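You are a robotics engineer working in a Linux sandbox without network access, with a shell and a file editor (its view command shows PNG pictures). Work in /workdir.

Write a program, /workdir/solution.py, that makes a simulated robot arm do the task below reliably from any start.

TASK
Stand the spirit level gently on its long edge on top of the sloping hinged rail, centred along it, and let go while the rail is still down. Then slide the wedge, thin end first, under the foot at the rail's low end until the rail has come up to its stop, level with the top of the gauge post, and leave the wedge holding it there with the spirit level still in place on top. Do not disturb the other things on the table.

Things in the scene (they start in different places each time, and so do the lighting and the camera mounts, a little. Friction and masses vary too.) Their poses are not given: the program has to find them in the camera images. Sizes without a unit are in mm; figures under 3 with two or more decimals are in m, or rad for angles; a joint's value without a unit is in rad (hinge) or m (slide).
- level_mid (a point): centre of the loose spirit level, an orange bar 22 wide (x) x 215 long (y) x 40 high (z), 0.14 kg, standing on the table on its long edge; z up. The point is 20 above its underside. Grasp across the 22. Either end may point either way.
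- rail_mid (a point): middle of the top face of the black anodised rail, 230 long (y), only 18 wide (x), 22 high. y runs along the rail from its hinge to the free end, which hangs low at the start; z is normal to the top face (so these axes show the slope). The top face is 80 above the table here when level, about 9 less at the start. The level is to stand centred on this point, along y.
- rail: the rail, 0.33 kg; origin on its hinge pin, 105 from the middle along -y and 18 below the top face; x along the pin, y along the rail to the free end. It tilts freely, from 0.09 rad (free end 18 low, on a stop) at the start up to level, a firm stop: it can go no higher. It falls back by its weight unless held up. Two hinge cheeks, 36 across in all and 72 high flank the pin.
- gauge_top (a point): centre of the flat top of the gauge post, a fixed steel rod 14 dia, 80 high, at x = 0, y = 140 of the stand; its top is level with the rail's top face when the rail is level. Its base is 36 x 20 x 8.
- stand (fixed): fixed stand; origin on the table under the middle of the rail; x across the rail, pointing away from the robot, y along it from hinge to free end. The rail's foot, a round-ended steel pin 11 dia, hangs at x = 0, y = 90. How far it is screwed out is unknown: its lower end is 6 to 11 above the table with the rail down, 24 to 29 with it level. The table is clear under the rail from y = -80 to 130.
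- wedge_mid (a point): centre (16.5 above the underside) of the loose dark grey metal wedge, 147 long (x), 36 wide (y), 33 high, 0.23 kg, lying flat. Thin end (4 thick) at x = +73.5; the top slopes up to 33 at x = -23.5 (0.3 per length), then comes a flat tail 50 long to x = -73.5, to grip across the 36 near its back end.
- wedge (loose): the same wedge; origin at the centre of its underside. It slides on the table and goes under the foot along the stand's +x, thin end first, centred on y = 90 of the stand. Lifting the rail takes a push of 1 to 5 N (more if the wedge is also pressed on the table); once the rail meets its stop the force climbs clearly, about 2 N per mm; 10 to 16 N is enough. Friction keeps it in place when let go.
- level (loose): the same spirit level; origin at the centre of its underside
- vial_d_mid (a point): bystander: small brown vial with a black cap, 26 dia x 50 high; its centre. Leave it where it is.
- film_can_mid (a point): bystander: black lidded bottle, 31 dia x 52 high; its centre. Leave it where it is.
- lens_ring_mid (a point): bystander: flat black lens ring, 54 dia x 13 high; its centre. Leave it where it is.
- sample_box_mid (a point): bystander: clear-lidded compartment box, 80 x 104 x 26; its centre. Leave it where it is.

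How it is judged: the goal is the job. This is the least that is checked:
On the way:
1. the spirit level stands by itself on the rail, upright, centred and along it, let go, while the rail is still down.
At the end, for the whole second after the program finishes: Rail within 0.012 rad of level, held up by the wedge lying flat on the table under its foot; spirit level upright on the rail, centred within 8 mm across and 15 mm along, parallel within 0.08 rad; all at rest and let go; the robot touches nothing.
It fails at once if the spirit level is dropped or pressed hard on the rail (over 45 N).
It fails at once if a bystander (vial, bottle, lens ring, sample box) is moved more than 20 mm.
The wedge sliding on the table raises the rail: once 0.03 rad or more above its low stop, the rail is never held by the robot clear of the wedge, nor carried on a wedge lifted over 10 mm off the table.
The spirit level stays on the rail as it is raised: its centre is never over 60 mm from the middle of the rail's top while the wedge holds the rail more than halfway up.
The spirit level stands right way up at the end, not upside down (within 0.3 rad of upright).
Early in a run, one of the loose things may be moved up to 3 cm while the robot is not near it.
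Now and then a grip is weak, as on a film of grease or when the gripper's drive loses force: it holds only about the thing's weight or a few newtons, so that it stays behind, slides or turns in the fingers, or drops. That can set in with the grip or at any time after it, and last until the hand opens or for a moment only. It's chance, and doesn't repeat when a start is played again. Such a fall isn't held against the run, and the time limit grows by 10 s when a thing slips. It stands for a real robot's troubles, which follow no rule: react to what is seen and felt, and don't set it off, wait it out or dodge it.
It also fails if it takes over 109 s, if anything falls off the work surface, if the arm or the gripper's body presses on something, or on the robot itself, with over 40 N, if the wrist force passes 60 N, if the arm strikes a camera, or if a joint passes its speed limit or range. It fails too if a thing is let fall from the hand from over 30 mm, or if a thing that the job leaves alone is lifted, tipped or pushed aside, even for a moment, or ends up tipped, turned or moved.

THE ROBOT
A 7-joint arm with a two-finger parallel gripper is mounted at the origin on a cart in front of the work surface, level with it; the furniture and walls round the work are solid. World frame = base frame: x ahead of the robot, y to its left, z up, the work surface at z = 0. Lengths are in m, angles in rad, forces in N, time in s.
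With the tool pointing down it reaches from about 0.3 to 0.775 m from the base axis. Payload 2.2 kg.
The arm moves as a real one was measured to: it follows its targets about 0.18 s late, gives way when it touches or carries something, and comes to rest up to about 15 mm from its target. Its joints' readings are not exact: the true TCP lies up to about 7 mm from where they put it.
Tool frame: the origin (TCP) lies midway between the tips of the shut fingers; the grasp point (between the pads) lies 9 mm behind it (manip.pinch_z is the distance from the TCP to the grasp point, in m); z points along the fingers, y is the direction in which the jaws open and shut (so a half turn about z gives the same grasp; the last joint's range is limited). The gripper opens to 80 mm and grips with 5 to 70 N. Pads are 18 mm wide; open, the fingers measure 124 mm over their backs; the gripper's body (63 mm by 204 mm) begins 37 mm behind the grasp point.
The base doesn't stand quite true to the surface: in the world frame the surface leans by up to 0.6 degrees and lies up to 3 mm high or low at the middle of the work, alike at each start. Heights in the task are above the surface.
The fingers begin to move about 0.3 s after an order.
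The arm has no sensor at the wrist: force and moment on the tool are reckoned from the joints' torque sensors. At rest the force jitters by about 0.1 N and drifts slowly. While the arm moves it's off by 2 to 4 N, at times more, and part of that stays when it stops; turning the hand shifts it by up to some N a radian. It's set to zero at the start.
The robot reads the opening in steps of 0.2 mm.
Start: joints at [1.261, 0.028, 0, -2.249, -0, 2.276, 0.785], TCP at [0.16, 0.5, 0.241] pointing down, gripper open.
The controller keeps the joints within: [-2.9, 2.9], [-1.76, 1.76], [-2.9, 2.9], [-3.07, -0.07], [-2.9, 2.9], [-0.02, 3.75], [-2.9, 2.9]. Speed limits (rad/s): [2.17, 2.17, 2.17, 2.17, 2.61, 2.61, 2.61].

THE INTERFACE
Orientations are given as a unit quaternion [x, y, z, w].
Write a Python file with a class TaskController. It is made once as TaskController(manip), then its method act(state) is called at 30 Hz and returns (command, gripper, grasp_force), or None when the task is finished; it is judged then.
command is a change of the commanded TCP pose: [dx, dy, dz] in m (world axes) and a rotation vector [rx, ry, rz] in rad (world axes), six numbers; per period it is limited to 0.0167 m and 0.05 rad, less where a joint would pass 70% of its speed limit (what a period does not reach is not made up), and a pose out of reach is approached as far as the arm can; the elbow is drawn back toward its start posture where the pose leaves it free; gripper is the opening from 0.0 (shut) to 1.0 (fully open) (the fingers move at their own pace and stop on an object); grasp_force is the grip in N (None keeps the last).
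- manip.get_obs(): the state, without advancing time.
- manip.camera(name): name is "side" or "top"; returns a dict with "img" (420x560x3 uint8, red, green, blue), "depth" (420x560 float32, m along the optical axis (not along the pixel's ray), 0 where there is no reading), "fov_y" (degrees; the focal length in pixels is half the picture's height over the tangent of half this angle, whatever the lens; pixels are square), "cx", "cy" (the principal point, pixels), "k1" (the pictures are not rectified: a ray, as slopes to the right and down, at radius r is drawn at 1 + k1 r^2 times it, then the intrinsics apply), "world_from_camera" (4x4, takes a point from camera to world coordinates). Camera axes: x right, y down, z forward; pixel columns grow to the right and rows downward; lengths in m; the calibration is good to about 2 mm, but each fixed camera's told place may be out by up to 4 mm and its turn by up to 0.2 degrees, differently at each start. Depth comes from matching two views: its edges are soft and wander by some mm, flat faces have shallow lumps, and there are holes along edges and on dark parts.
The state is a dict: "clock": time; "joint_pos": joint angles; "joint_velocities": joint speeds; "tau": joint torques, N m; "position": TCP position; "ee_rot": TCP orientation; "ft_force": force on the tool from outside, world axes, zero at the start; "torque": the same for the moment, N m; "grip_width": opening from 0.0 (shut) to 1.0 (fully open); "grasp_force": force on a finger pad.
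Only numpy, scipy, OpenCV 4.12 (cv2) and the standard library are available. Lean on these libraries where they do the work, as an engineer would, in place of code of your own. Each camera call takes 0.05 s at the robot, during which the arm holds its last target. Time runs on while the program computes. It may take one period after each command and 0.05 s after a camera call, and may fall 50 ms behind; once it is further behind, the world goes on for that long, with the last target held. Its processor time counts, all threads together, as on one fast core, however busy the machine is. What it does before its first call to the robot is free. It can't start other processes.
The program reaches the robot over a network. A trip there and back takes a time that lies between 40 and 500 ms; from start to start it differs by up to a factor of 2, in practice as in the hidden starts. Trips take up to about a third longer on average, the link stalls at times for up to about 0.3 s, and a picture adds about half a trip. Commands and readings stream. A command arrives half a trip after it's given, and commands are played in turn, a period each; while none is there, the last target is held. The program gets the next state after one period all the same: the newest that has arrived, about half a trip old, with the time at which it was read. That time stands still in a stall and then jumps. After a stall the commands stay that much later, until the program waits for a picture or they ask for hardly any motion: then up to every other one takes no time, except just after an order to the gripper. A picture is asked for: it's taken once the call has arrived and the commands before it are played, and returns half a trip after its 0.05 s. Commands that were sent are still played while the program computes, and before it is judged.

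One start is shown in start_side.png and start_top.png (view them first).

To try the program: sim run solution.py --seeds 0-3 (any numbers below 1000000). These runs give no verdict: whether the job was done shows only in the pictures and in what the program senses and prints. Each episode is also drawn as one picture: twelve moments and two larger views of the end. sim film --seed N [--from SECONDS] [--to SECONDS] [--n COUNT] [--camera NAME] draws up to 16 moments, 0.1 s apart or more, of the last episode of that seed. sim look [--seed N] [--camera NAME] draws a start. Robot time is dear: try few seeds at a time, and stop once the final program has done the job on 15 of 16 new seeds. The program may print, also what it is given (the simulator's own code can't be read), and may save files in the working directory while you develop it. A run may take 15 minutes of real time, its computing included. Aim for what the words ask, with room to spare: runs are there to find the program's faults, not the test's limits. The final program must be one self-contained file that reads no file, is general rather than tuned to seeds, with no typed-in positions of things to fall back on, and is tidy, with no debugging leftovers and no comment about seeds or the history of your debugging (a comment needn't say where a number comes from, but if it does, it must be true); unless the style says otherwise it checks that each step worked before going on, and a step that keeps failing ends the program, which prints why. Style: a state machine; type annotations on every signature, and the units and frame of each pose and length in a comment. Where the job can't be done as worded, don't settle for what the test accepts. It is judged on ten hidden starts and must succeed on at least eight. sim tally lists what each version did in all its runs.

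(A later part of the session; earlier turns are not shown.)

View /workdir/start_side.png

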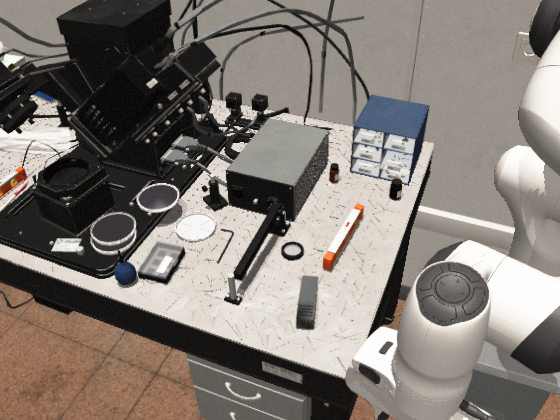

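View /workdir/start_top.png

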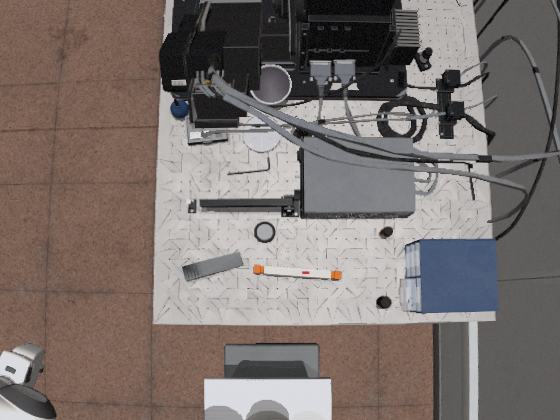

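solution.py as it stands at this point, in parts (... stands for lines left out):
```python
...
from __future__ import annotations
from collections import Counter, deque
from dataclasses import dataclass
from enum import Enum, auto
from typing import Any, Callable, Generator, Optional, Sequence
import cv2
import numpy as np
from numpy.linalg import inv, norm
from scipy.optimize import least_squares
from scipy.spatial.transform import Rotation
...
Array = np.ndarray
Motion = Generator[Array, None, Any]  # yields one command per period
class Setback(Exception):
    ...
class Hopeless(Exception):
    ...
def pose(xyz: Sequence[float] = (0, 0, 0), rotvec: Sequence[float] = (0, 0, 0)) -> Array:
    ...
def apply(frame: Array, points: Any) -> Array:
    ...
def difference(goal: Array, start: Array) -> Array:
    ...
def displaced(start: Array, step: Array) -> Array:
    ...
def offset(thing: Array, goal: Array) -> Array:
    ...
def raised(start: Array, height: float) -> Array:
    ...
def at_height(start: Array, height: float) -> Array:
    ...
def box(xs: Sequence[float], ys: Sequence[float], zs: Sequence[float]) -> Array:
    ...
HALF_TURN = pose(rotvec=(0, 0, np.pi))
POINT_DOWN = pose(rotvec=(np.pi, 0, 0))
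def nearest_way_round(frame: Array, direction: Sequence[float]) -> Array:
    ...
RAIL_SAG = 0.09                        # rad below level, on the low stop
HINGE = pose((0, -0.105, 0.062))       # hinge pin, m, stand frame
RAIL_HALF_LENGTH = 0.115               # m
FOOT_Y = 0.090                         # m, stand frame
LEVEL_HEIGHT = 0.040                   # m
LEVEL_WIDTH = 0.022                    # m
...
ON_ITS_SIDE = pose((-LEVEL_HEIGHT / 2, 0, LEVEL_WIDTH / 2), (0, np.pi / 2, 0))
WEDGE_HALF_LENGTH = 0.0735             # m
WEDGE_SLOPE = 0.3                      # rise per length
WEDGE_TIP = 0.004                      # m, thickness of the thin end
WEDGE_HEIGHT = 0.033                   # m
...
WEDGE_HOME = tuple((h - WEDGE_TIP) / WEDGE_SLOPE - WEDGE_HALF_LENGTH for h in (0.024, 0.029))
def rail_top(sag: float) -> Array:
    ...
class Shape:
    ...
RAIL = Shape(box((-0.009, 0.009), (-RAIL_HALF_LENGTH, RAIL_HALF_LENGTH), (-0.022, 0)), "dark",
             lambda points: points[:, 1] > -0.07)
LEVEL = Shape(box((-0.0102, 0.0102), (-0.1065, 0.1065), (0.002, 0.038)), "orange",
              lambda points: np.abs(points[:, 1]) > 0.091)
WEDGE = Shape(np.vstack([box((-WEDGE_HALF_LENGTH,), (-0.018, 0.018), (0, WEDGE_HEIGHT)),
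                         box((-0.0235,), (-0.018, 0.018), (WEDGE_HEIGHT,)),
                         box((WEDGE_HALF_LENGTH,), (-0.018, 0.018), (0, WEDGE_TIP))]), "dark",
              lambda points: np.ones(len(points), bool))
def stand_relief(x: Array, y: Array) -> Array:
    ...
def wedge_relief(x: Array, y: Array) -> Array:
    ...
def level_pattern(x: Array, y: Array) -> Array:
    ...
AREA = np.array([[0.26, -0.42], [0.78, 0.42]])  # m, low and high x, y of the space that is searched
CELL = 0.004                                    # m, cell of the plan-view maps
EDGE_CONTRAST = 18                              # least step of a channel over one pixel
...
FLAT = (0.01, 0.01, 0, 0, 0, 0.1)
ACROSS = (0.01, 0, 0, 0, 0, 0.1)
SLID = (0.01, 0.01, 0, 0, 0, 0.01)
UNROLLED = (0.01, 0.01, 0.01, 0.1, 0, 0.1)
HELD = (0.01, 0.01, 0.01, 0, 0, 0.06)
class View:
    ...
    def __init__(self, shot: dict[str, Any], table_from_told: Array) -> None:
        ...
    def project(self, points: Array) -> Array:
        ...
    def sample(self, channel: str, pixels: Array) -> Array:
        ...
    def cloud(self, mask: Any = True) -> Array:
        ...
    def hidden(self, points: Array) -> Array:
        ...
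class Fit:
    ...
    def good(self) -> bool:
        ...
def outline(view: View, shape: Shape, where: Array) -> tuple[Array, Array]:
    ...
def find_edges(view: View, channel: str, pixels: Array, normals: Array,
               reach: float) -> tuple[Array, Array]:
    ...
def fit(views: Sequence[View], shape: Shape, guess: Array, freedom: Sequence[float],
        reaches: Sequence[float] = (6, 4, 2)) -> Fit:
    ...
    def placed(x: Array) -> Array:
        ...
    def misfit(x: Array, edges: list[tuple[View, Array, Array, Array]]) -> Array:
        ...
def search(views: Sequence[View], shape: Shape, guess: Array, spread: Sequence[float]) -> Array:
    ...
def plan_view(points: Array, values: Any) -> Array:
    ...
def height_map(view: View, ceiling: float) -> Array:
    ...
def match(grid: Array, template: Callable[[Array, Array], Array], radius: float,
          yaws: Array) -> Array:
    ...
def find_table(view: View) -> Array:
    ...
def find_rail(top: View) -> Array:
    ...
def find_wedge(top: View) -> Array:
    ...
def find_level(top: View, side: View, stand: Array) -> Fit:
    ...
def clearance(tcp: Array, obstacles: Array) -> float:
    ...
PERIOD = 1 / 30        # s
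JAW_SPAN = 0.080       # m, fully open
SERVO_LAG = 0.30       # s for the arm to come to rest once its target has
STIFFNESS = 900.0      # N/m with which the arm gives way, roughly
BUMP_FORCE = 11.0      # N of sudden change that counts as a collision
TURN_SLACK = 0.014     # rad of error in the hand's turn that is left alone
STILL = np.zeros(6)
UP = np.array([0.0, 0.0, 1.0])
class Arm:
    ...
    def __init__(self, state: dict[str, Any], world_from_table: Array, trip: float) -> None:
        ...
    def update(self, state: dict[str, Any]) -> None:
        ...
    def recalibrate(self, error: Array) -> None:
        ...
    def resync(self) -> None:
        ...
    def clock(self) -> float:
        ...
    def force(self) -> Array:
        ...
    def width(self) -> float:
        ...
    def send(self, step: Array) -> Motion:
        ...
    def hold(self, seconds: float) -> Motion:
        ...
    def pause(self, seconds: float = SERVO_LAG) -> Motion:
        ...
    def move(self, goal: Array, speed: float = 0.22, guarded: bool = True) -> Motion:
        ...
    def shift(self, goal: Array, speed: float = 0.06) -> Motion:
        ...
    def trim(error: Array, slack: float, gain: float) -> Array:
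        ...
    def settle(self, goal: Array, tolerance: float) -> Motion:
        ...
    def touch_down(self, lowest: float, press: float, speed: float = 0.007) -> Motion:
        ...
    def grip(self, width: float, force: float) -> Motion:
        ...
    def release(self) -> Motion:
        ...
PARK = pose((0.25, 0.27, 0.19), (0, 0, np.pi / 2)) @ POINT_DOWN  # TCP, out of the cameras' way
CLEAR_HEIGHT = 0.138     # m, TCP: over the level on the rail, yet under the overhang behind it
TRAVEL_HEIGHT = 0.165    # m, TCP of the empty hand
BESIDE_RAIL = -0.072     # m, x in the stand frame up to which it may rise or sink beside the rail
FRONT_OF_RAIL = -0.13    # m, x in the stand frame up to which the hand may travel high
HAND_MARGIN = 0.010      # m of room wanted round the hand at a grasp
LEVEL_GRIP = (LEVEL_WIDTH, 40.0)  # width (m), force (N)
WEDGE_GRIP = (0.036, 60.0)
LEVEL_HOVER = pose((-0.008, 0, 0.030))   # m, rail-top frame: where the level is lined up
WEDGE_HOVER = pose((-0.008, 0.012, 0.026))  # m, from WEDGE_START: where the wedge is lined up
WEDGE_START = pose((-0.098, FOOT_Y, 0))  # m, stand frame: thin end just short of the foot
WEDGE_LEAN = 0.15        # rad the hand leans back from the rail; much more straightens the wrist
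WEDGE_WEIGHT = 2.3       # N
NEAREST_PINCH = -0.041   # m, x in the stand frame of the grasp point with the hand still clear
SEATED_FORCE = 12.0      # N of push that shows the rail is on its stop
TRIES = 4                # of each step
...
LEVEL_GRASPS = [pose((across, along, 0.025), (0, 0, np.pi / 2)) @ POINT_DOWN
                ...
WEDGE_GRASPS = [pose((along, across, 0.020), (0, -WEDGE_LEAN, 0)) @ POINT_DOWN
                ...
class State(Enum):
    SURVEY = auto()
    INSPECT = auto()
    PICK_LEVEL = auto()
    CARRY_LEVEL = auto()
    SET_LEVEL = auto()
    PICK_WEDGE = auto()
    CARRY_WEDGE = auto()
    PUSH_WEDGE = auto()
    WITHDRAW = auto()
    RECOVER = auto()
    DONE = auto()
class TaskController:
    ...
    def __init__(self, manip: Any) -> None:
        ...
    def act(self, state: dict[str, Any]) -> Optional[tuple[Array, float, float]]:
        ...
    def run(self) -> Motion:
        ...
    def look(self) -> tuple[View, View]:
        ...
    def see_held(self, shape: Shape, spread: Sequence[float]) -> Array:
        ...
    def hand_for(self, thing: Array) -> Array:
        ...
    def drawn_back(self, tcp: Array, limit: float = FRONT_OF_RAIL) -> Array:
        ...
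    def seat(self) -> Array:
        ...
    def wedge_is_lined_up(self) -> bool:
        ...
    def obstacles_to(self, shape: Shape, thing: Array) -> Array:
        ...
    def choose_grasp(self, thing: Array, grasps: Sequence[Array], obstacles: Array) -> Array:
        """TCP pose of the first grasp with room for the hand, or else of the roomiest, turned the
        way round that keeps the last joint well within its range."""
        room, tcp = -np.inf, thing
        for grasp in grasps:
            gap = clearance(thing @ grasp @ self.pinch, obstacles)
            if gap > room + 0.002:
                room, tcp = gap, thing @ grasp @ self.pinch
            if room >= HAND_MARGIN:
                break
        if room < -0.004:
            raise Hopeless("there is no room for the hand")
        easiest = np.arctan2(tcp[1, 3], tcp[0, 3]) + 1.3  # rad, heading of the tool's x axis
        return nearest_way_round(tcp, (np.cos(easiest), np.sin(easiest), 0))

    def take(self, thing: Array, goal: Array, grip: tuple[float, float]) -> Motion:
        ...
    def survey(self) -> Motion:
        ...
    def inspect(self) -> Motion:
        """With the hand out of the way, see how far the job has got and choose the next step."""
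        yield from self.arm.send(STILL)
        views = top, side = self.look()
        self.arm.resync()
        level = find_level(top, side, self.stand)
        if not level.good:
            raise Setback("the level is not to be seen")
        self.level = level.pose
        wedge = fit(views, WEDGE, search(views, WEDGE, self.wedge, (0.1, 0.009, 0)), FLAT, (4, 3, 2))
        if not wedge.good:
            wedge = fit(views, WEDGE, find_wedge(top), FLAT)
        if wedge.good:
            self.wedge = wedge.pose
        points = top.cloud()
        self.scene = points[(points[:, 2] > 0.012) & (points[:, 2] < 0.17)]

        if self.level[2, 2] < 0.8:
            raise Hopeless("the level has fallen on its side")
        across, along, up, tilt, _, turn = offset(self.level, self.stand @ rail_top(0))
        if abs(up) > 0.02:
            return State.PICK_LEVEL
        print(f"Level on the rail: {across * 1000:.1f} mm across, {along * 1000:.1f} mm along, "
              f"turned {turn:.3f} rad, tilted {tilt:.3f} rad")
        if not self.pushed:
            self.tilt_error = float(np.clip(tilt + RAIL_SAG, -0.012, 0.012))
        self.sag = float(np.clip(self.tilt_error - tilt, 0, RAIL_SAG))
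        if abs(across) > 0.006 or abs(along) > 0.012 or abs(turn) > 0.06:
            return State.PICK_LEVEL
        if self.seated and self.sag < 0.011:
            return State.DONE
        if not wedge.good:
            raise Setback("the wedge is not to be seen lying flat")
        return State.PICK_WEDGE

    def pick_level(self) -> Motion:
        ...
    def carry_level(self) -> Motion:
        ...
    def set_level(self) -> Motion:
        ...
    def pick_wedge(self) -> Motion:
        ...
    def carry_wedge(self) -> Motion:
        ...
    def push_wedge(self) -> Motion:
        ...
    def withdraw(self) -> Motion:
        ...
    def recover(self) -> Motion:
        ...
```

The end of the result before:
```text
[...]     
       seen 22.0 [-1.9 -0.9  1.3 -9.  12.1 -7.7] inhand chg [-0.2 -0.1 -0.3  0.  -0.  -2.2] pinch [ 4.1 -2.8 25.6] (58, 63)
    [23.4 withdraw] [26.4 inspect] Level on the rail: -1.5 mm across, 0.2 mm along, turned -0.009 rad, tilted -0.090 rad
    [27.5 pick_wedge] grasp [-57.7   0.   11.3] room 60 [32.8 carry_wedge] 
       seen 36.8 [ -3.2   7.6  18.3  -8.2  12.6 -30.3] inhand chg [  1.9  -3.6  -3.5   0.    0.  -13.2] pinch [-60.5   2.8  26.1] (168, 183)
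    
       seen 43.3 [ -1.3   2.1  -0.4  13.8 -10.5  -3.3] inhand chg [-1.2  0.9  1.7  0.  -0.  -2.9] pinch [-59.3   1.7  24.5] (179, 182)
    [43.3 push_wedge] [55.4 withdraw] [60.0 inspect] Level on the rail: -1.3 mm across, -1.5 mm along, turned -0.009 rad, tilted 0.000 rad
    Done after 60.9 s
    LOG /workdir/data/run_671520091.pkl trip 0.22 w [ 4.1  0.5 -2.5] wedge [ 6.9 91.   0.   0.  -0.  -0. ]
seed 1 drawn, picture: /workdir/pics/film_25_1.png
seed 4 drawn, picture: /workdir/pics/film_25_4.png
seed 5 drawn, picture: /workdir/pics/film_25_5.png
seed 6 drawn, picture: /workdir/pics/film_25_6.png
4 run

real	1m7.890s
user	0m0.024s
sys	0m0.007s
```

```bash
cd /workdir; python3 dev/lg.py 671520091 "curves(L,27,61)
np.set_printoptions(precision=2)
S=L['st'];t=np.array([s[0]['clock'] for s in S]);V=np.array([s[0]['joint_velocities'] for s in S])/np.array([2.17]*4+[2.61]*3);Q=np.array([s[0]['joint_pos'] for s in S])
ev=L['ev']+[(t[-1]+1,'')]
for (a,n),(b,_) in zip(ev,ev[1:]):
    k=(t>=a)&(t<b)
    if k.sum()>5: print('%5.1f %12s'%(a,n),abs(V[k]).max(0),Q[k][-1],Q[k][:,5].max())
"; sim film --seed 6 --from 48 --to 59 --n 6 --camera side
```

View /workdir/pics/c.png

View /workdir/pics/film_25_6.png

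```text
  0.0       survey [0.16 0.24 0.18 0.39 0.07 0.11 0.38] [ 1.17 -0.11 -0.11 -2.5  -0.03  2.36  0.49] 2.360238457171506
  3.2   pick_level [0.24 0.26 0.26 0.19 0.29 0.15 0.37] [-0.34  0.38 -0.06 -2.56  0.15  2.95 -1.24] 2.9493560419099585
 11.8  carry_level [0.16 0.19 0.1  0.28 0.09 0.14 0.21] [ 0.07  0.4   0.09 -2.1  -0.2   2.5  -0.58] 2.9495587207814067
 16.4    set_level [0.03 0.08 0.02 0.07 0.01 0.02 0.02] [ 0.18  0.51 -0.03 -2.   -0.14  2.49 -0.64] 2.4972390287502724
 23.4     withdraw [0.23 0.27 0.19 0.33 0.15 0.1  0.26] [ 0.44 -0.18  0.16 -2.68 -0.01  2.47 -0.25] 2.4921193333898217
 27.5   pick_wedge [0.14 0.28 0.14 0.22 0.23 0.15 0.16] [ 0.57  0.43 -0.16 -2.47 -0.36  2.85 -0.25] 2.849433832560295
 32.8  carry_wedge [0.16 0.08 0.11 0.04 0.12 0.1  0.41] [ 0.42  0.44 -0.09 -2.58 -0.15  3.19 -1.99] 3.1904388386916764
 43.3   push_wedge [0.01 0.02 0.01 0.03 0.01 0.03 0.01] [ 0.34  0.59 -0.04 -2.23 -0.06  2.98 -2.13] 3.1904386886962675
 55.4     withdraw [0.06 0.21 0.12 0.14 0.11 0.12 0.55] [ 0.53 -0.22  0.22 -2.73  0.02  2.51 -0.32] 2.995373564305031
picture: /workdir/pics/part_0_6.png
```

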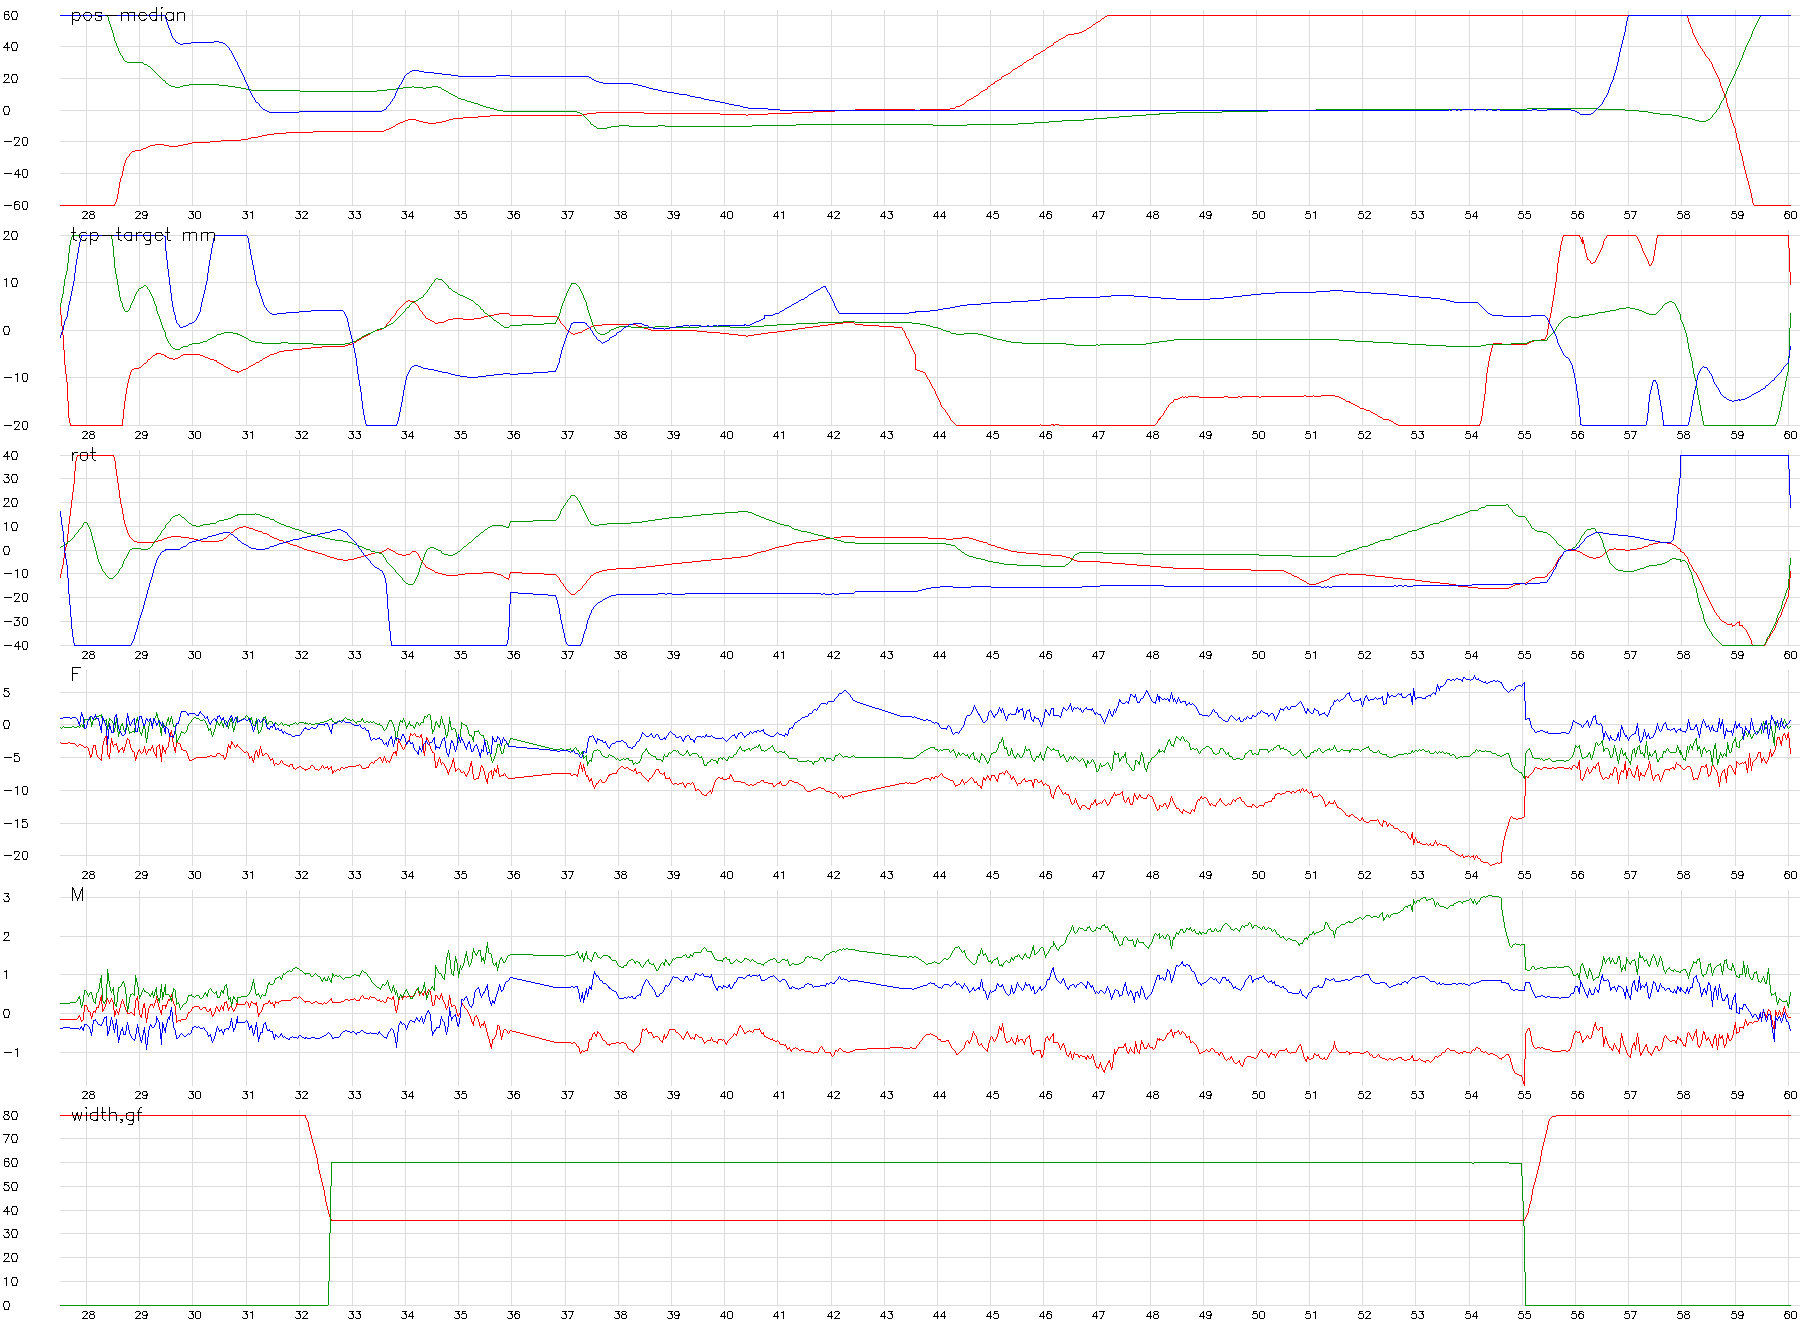

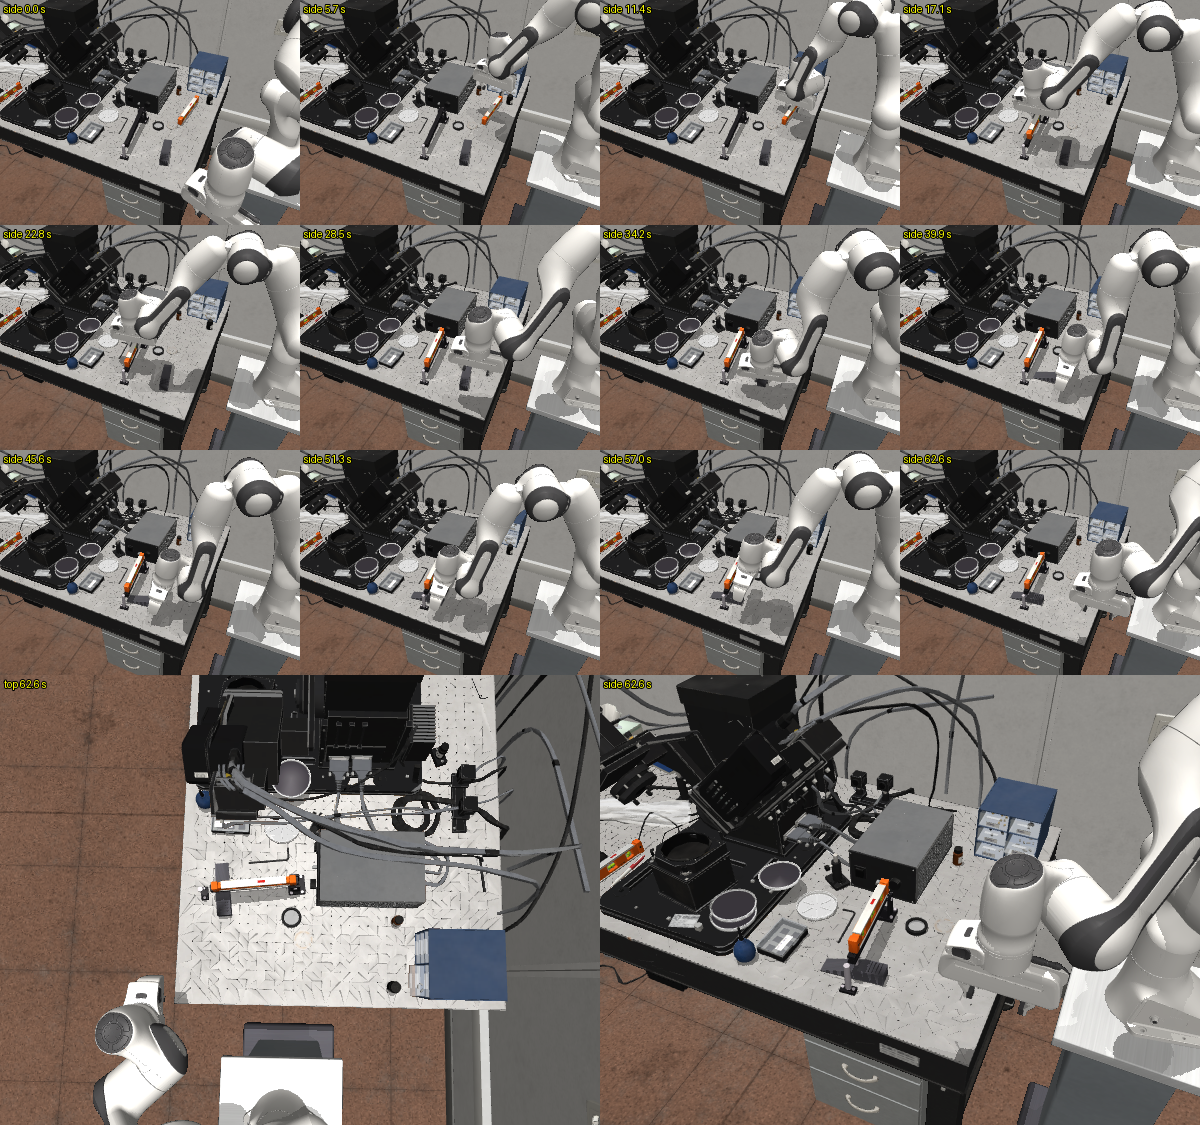

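```bash
cd /workdir; python3 - <<'E'
exec(open('dev/ed.py').read())
rep("tcp[0, 3]) + 1.3 ","tcp[0, 3]) + 1.6 ")
rep("tilt + RAIL_SAG, -0.012, 0.012","tilt + RAIL_SAG, -0.02, 0.02")
save()
E
cat > dev/inj.sh <<'E'
# usage: inj.sh name seed state delay kind
cat > /workdir/dev/inj_$1.py <<F

_B2=TaskController
class TaskController(_B2):
    def act(s,st):
        r=super().act(st)
        if r is None: return r
        t0=[t for t,n in _LOG['ev'] if n=='$3']
        if t0 and st['clock']>t0[0]+$4 and not getattr(s,'over',0):
            if not hasattr(s,'t1'): s.t1=st['clock']; print('<<inject $5 %.1f>>'%s.t1)
            if r[1]>0.9: s.over=1
            elif '$5'=='weak': return r[0],r[1],5.0
            elif st['clock']<s.t1+0.4: return r[0],s.arm.held_width/0.08+0.04 if s.arm.held_width else 0.0,r[2]
        return r
F
cd /workdir; python3 dev/mk.py dev/inj_$1.py; cp dev/run.py dev/run_$1.py
E
bash dev/inj.sh a 7 carry_level 2.3 drop; bash dev/inj.sh b 8 carry_level 3.4 drop; bash dev/inj.sh c 9 carry_wedge 0 weak; bash dev/inj.sh d 10 carry_wedge 2.0 drop
sim run dev/run_a.py --seeds 7; sim run dev/run_b.py --seeds 8; sim run dev/run_c.py --seeds 9; sim run dev/run_d.py --seeds 10
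```

```text
seed 7: ran (78.31 s, 2.19 s of it while the program computed)
  peaks (forces smoothed over 0.04 s; joint_speed as a share of its limit): {'wrist_N': 15.5, 'joint_speed': 0.62}
  printed:
    [0.0 survey] [2.0 inspect] [2.9 pick_level] grasp [ 0.  -0.  16.2] room 17 [9.9 carry_level] <<inject drop 12.2>>
    CARRY_LEVEL: it slipped out of the fingers
    [13.5 recover] [15.6 withdraw] [18.2 inspect] [19.6 pick_level] grasp [ 0.   0.  16.2] room 29 [25.8 carry_level] [28.8 set_level] 
       seen 29.4 [-18.1   2.6  29.2  37.   -5.3 -19.7] inhand chg [-4.6  1.1  0.9 -0.  -0.   0.4] pinch [ 4.6 -0.1 26.9] (68, 73)
    
       seen 34.4 [-1.4 -0.4 -0.4 -3.4 11.5  2.1] inhand chg [ 0.3 -0.1  0.2 -0.  -0.   0.6] pinch [ 4.3  0.  26.7] (59, 65)
    [35.8 withdraw] [38.6 inspect] Level on the rail: -1.1 mm across, 0.7 mm along, turned 0.002 rad, tilted -0.091 rad
    [39.8 pick_wedge] grasp [-57.7   0.   11.3] room 21 [47.2 carry_wedge] 
       seen 51.8 [ -2.    9.8  15.8 -11.8  41.3 -58.5] inhand chg [  3.7  -2.8  -3.1  -0.    0.  -49.2] pinch [-62.5  -0.2  24.2] (152, 184)
    
       seen 58.2 [-1.4 -0.3 -1.2 16.6 -9.3  1.9] inhand chg [-1.1 -0.4  1.6 -0.   0.   2.6] pinch [-61.4   0.4  22.6] (175, 176)
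    [58.2 push_wedge] [71.5 withdraw] [75.9 inspect] Level on the rail: -0.9 mm across, -1.0 mm along, turned 0.002 rad, tilted -0.000 rad
    Done after 76.6 s
    LOG /workdir/data/run_798453667.pkl trip 0.17 w [ 4.3 -0.1 -2.4] wedge [ 9.6 91.8 -0.  -0.   0.   6.3]
seed 7 drawn, picture: /workdir/pics/film_26_7.png
1 run
seed 8: ran (22.22 s, 1.07 s of it while the program computed)
  peaks (forces smoothed over 0.04 s; joint_speed as a share of its limit): {'wrist_N': 3.23, 'joint_speed': 0.43}
  printed:
    [0.0 survey] [2.0 inspect] [3.1 pick_level] grasp [-7.   0.  16.2] room 11 [10.2 carry_level] <<inject drop 13.7>>
    [14.4 set_level] SET_LEVEL: it is not where the hand should hold it
    [15.2 recover] RECOVER: it slipped out of the fingers
    [15.2 recover] [17.1 withdraw] [19.7 inspect] Giving up in INSPECT: the level has fallen on its side
    LOG /workdir/data/run_830746814.pkl trip 0.18 w [0.  0.  2.6] wedge [ -154.5    59.4     0.     -1.3     0.8 -2051.4]
seed 8 drawn, picture: /workdir/pics/film_27_8.png
1 run
seed 9: ran (74.82 s, 1.69 s of it while the program computed)
  peaks (forces smoothed over 0.04 s; joint_speed as a share of its limit): {'wrist_N': 14.84, 'joint_speed': 0.57}
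  printed:
    [0.0 survey] [2.1 inspect] [3.3 pick_level] grasp [ 0.   0.  16.2] room 33 [11.4 carry_level] [15.9 set_level] 
       seen 16.8 [-13.8  -0.9  29.8  -7.3  -8.9 -19.9] inhand chg [-1.3 -0.2  1.8  0.  -0.  -9.7] pinch [ 1.3 -2.3 25.4] (58, 62)
    
       seen 22.1 [ -2.9  -0.6   2.5  -5.1  13.  -15.2] inhand chg [-0.7 -0.   0.3  0.   0.  -6.7] pinch [ 2.  -2.3 25.1] (52, 55)
    [23.5 withdraw] [26.6 inspect] Level on the rail: -2.2 mm across, 0.4 mm along, turned -0.011 rad, tilted -0.089 rad
    [27.8 pick_wedge] grasp [-57.7  -0.   11.3] room 54 [33.1 carry_wedge] <<inject weak 33.1>>
    
       seen 38.0 [ -4.4  13.6   2.6  -4.5  10.1 -43.8] inhand chg [ -0.9   1.6 -19.7  -0.   -0.  -25.4] pinch [-56.7  -3.1  43.3] (141, 184)
    CARRY_WEDGE: nothing was felt underneath
    [44.1 recover] [45.5 withdraw] [49.8 inspect] Level on the rail: -2.1 mm across, 0.4 mm along, turned -0.010 rad, tilted -0.089 rad
    [51.0 pick_wedge] grasp [-57.7   0.   11.3] room 62 [58.1 push_wedge] [67.8 withdraw] [72.1 inspect] Level on the rail: -1.7 mm across, -1.1 mm along, turned -0.006 rad, tilted 0.002 rad
    Done after 73.1 s
    LOG /workdir/data/run_898621410.pkl trip 0.25 w [ 2.   0.2 -2.7] wedge [-4.  91.4  0.  -0.   0.  -4.4]
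seed 9 drawn, picture: /workdir/pics/film_28_9.png
1 run
seed 10: ran (72.82 s, 1.93 s of it while the program computed)
  peaks (forces smoothed over 0.04 s; joint_speed as a share of its limit): {'wrist_N': 16.34, 'joint_speed': 0.56}
  printed:
    [0.0 survey] [2.3 inspect] [3.7 pick_level] grasp [ 0.   0.  16.2] room 15 [11.7 carry_level] [16.3 set_level] 
       seen 17.4 [-17.2  -2.3  30.2  -5.5 -10.9 -26.9] inhand chg [-5.1 -1.3  1.4  0.  -0.  -5.1] pinch [ 5.1 -0.8 26. ] (63, 71)
    
       seen 22.5 [-1.3 -1.   1.7 -6.5  8.4  0.8] inhand chg [-0.3  0.   0.1 -0.   0.  -2.5] pinch [ 5.4 -0.8 25.9] (62, 66)
    [24.0 withdraw] [27.2 inspect] Level on the rail: -1.3 mm across, 0.4 mm along, turned -0.002 rad, tilted -0.092 rad
    [28.5 pick_wedge] grasp [-57.7   0.   11.3] room 130 [33.8 carry_wedge] <<inject drop 35.8>>
    CARRY_WEDGE: it is not where the hand should hold it
    [37.7 recover] RECOVER: it slipped out of the fingers
    [37.8 recover] [39.5 withdraw] [43.4 inspect] Level on the rail: -1.3 mm across, 0.5 mm along, turned -0.002 rad, tilted -0.091 rad
    [45.0 pick_wedge] grasp [-57.7   0.   11.3] room 78 [51.8 push_wedge] [65.5 withdraw] [69.9 inspect] Level on the rail: -1.1 mm across, -1.3 mm along, turned -0.003 rad, tilted -0.001 rad
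    Done after 71.0 s
    LOG /workdir/data/run_963965311.pkl trip 0.30 w [ 5.4 -0.5 -2.7] wedge [ 10.4 101.9  -0.   -0.   -0.  -23.5]
seed 10 drawn, picture: /workdir/pics/film_29_10.png
1 run
```

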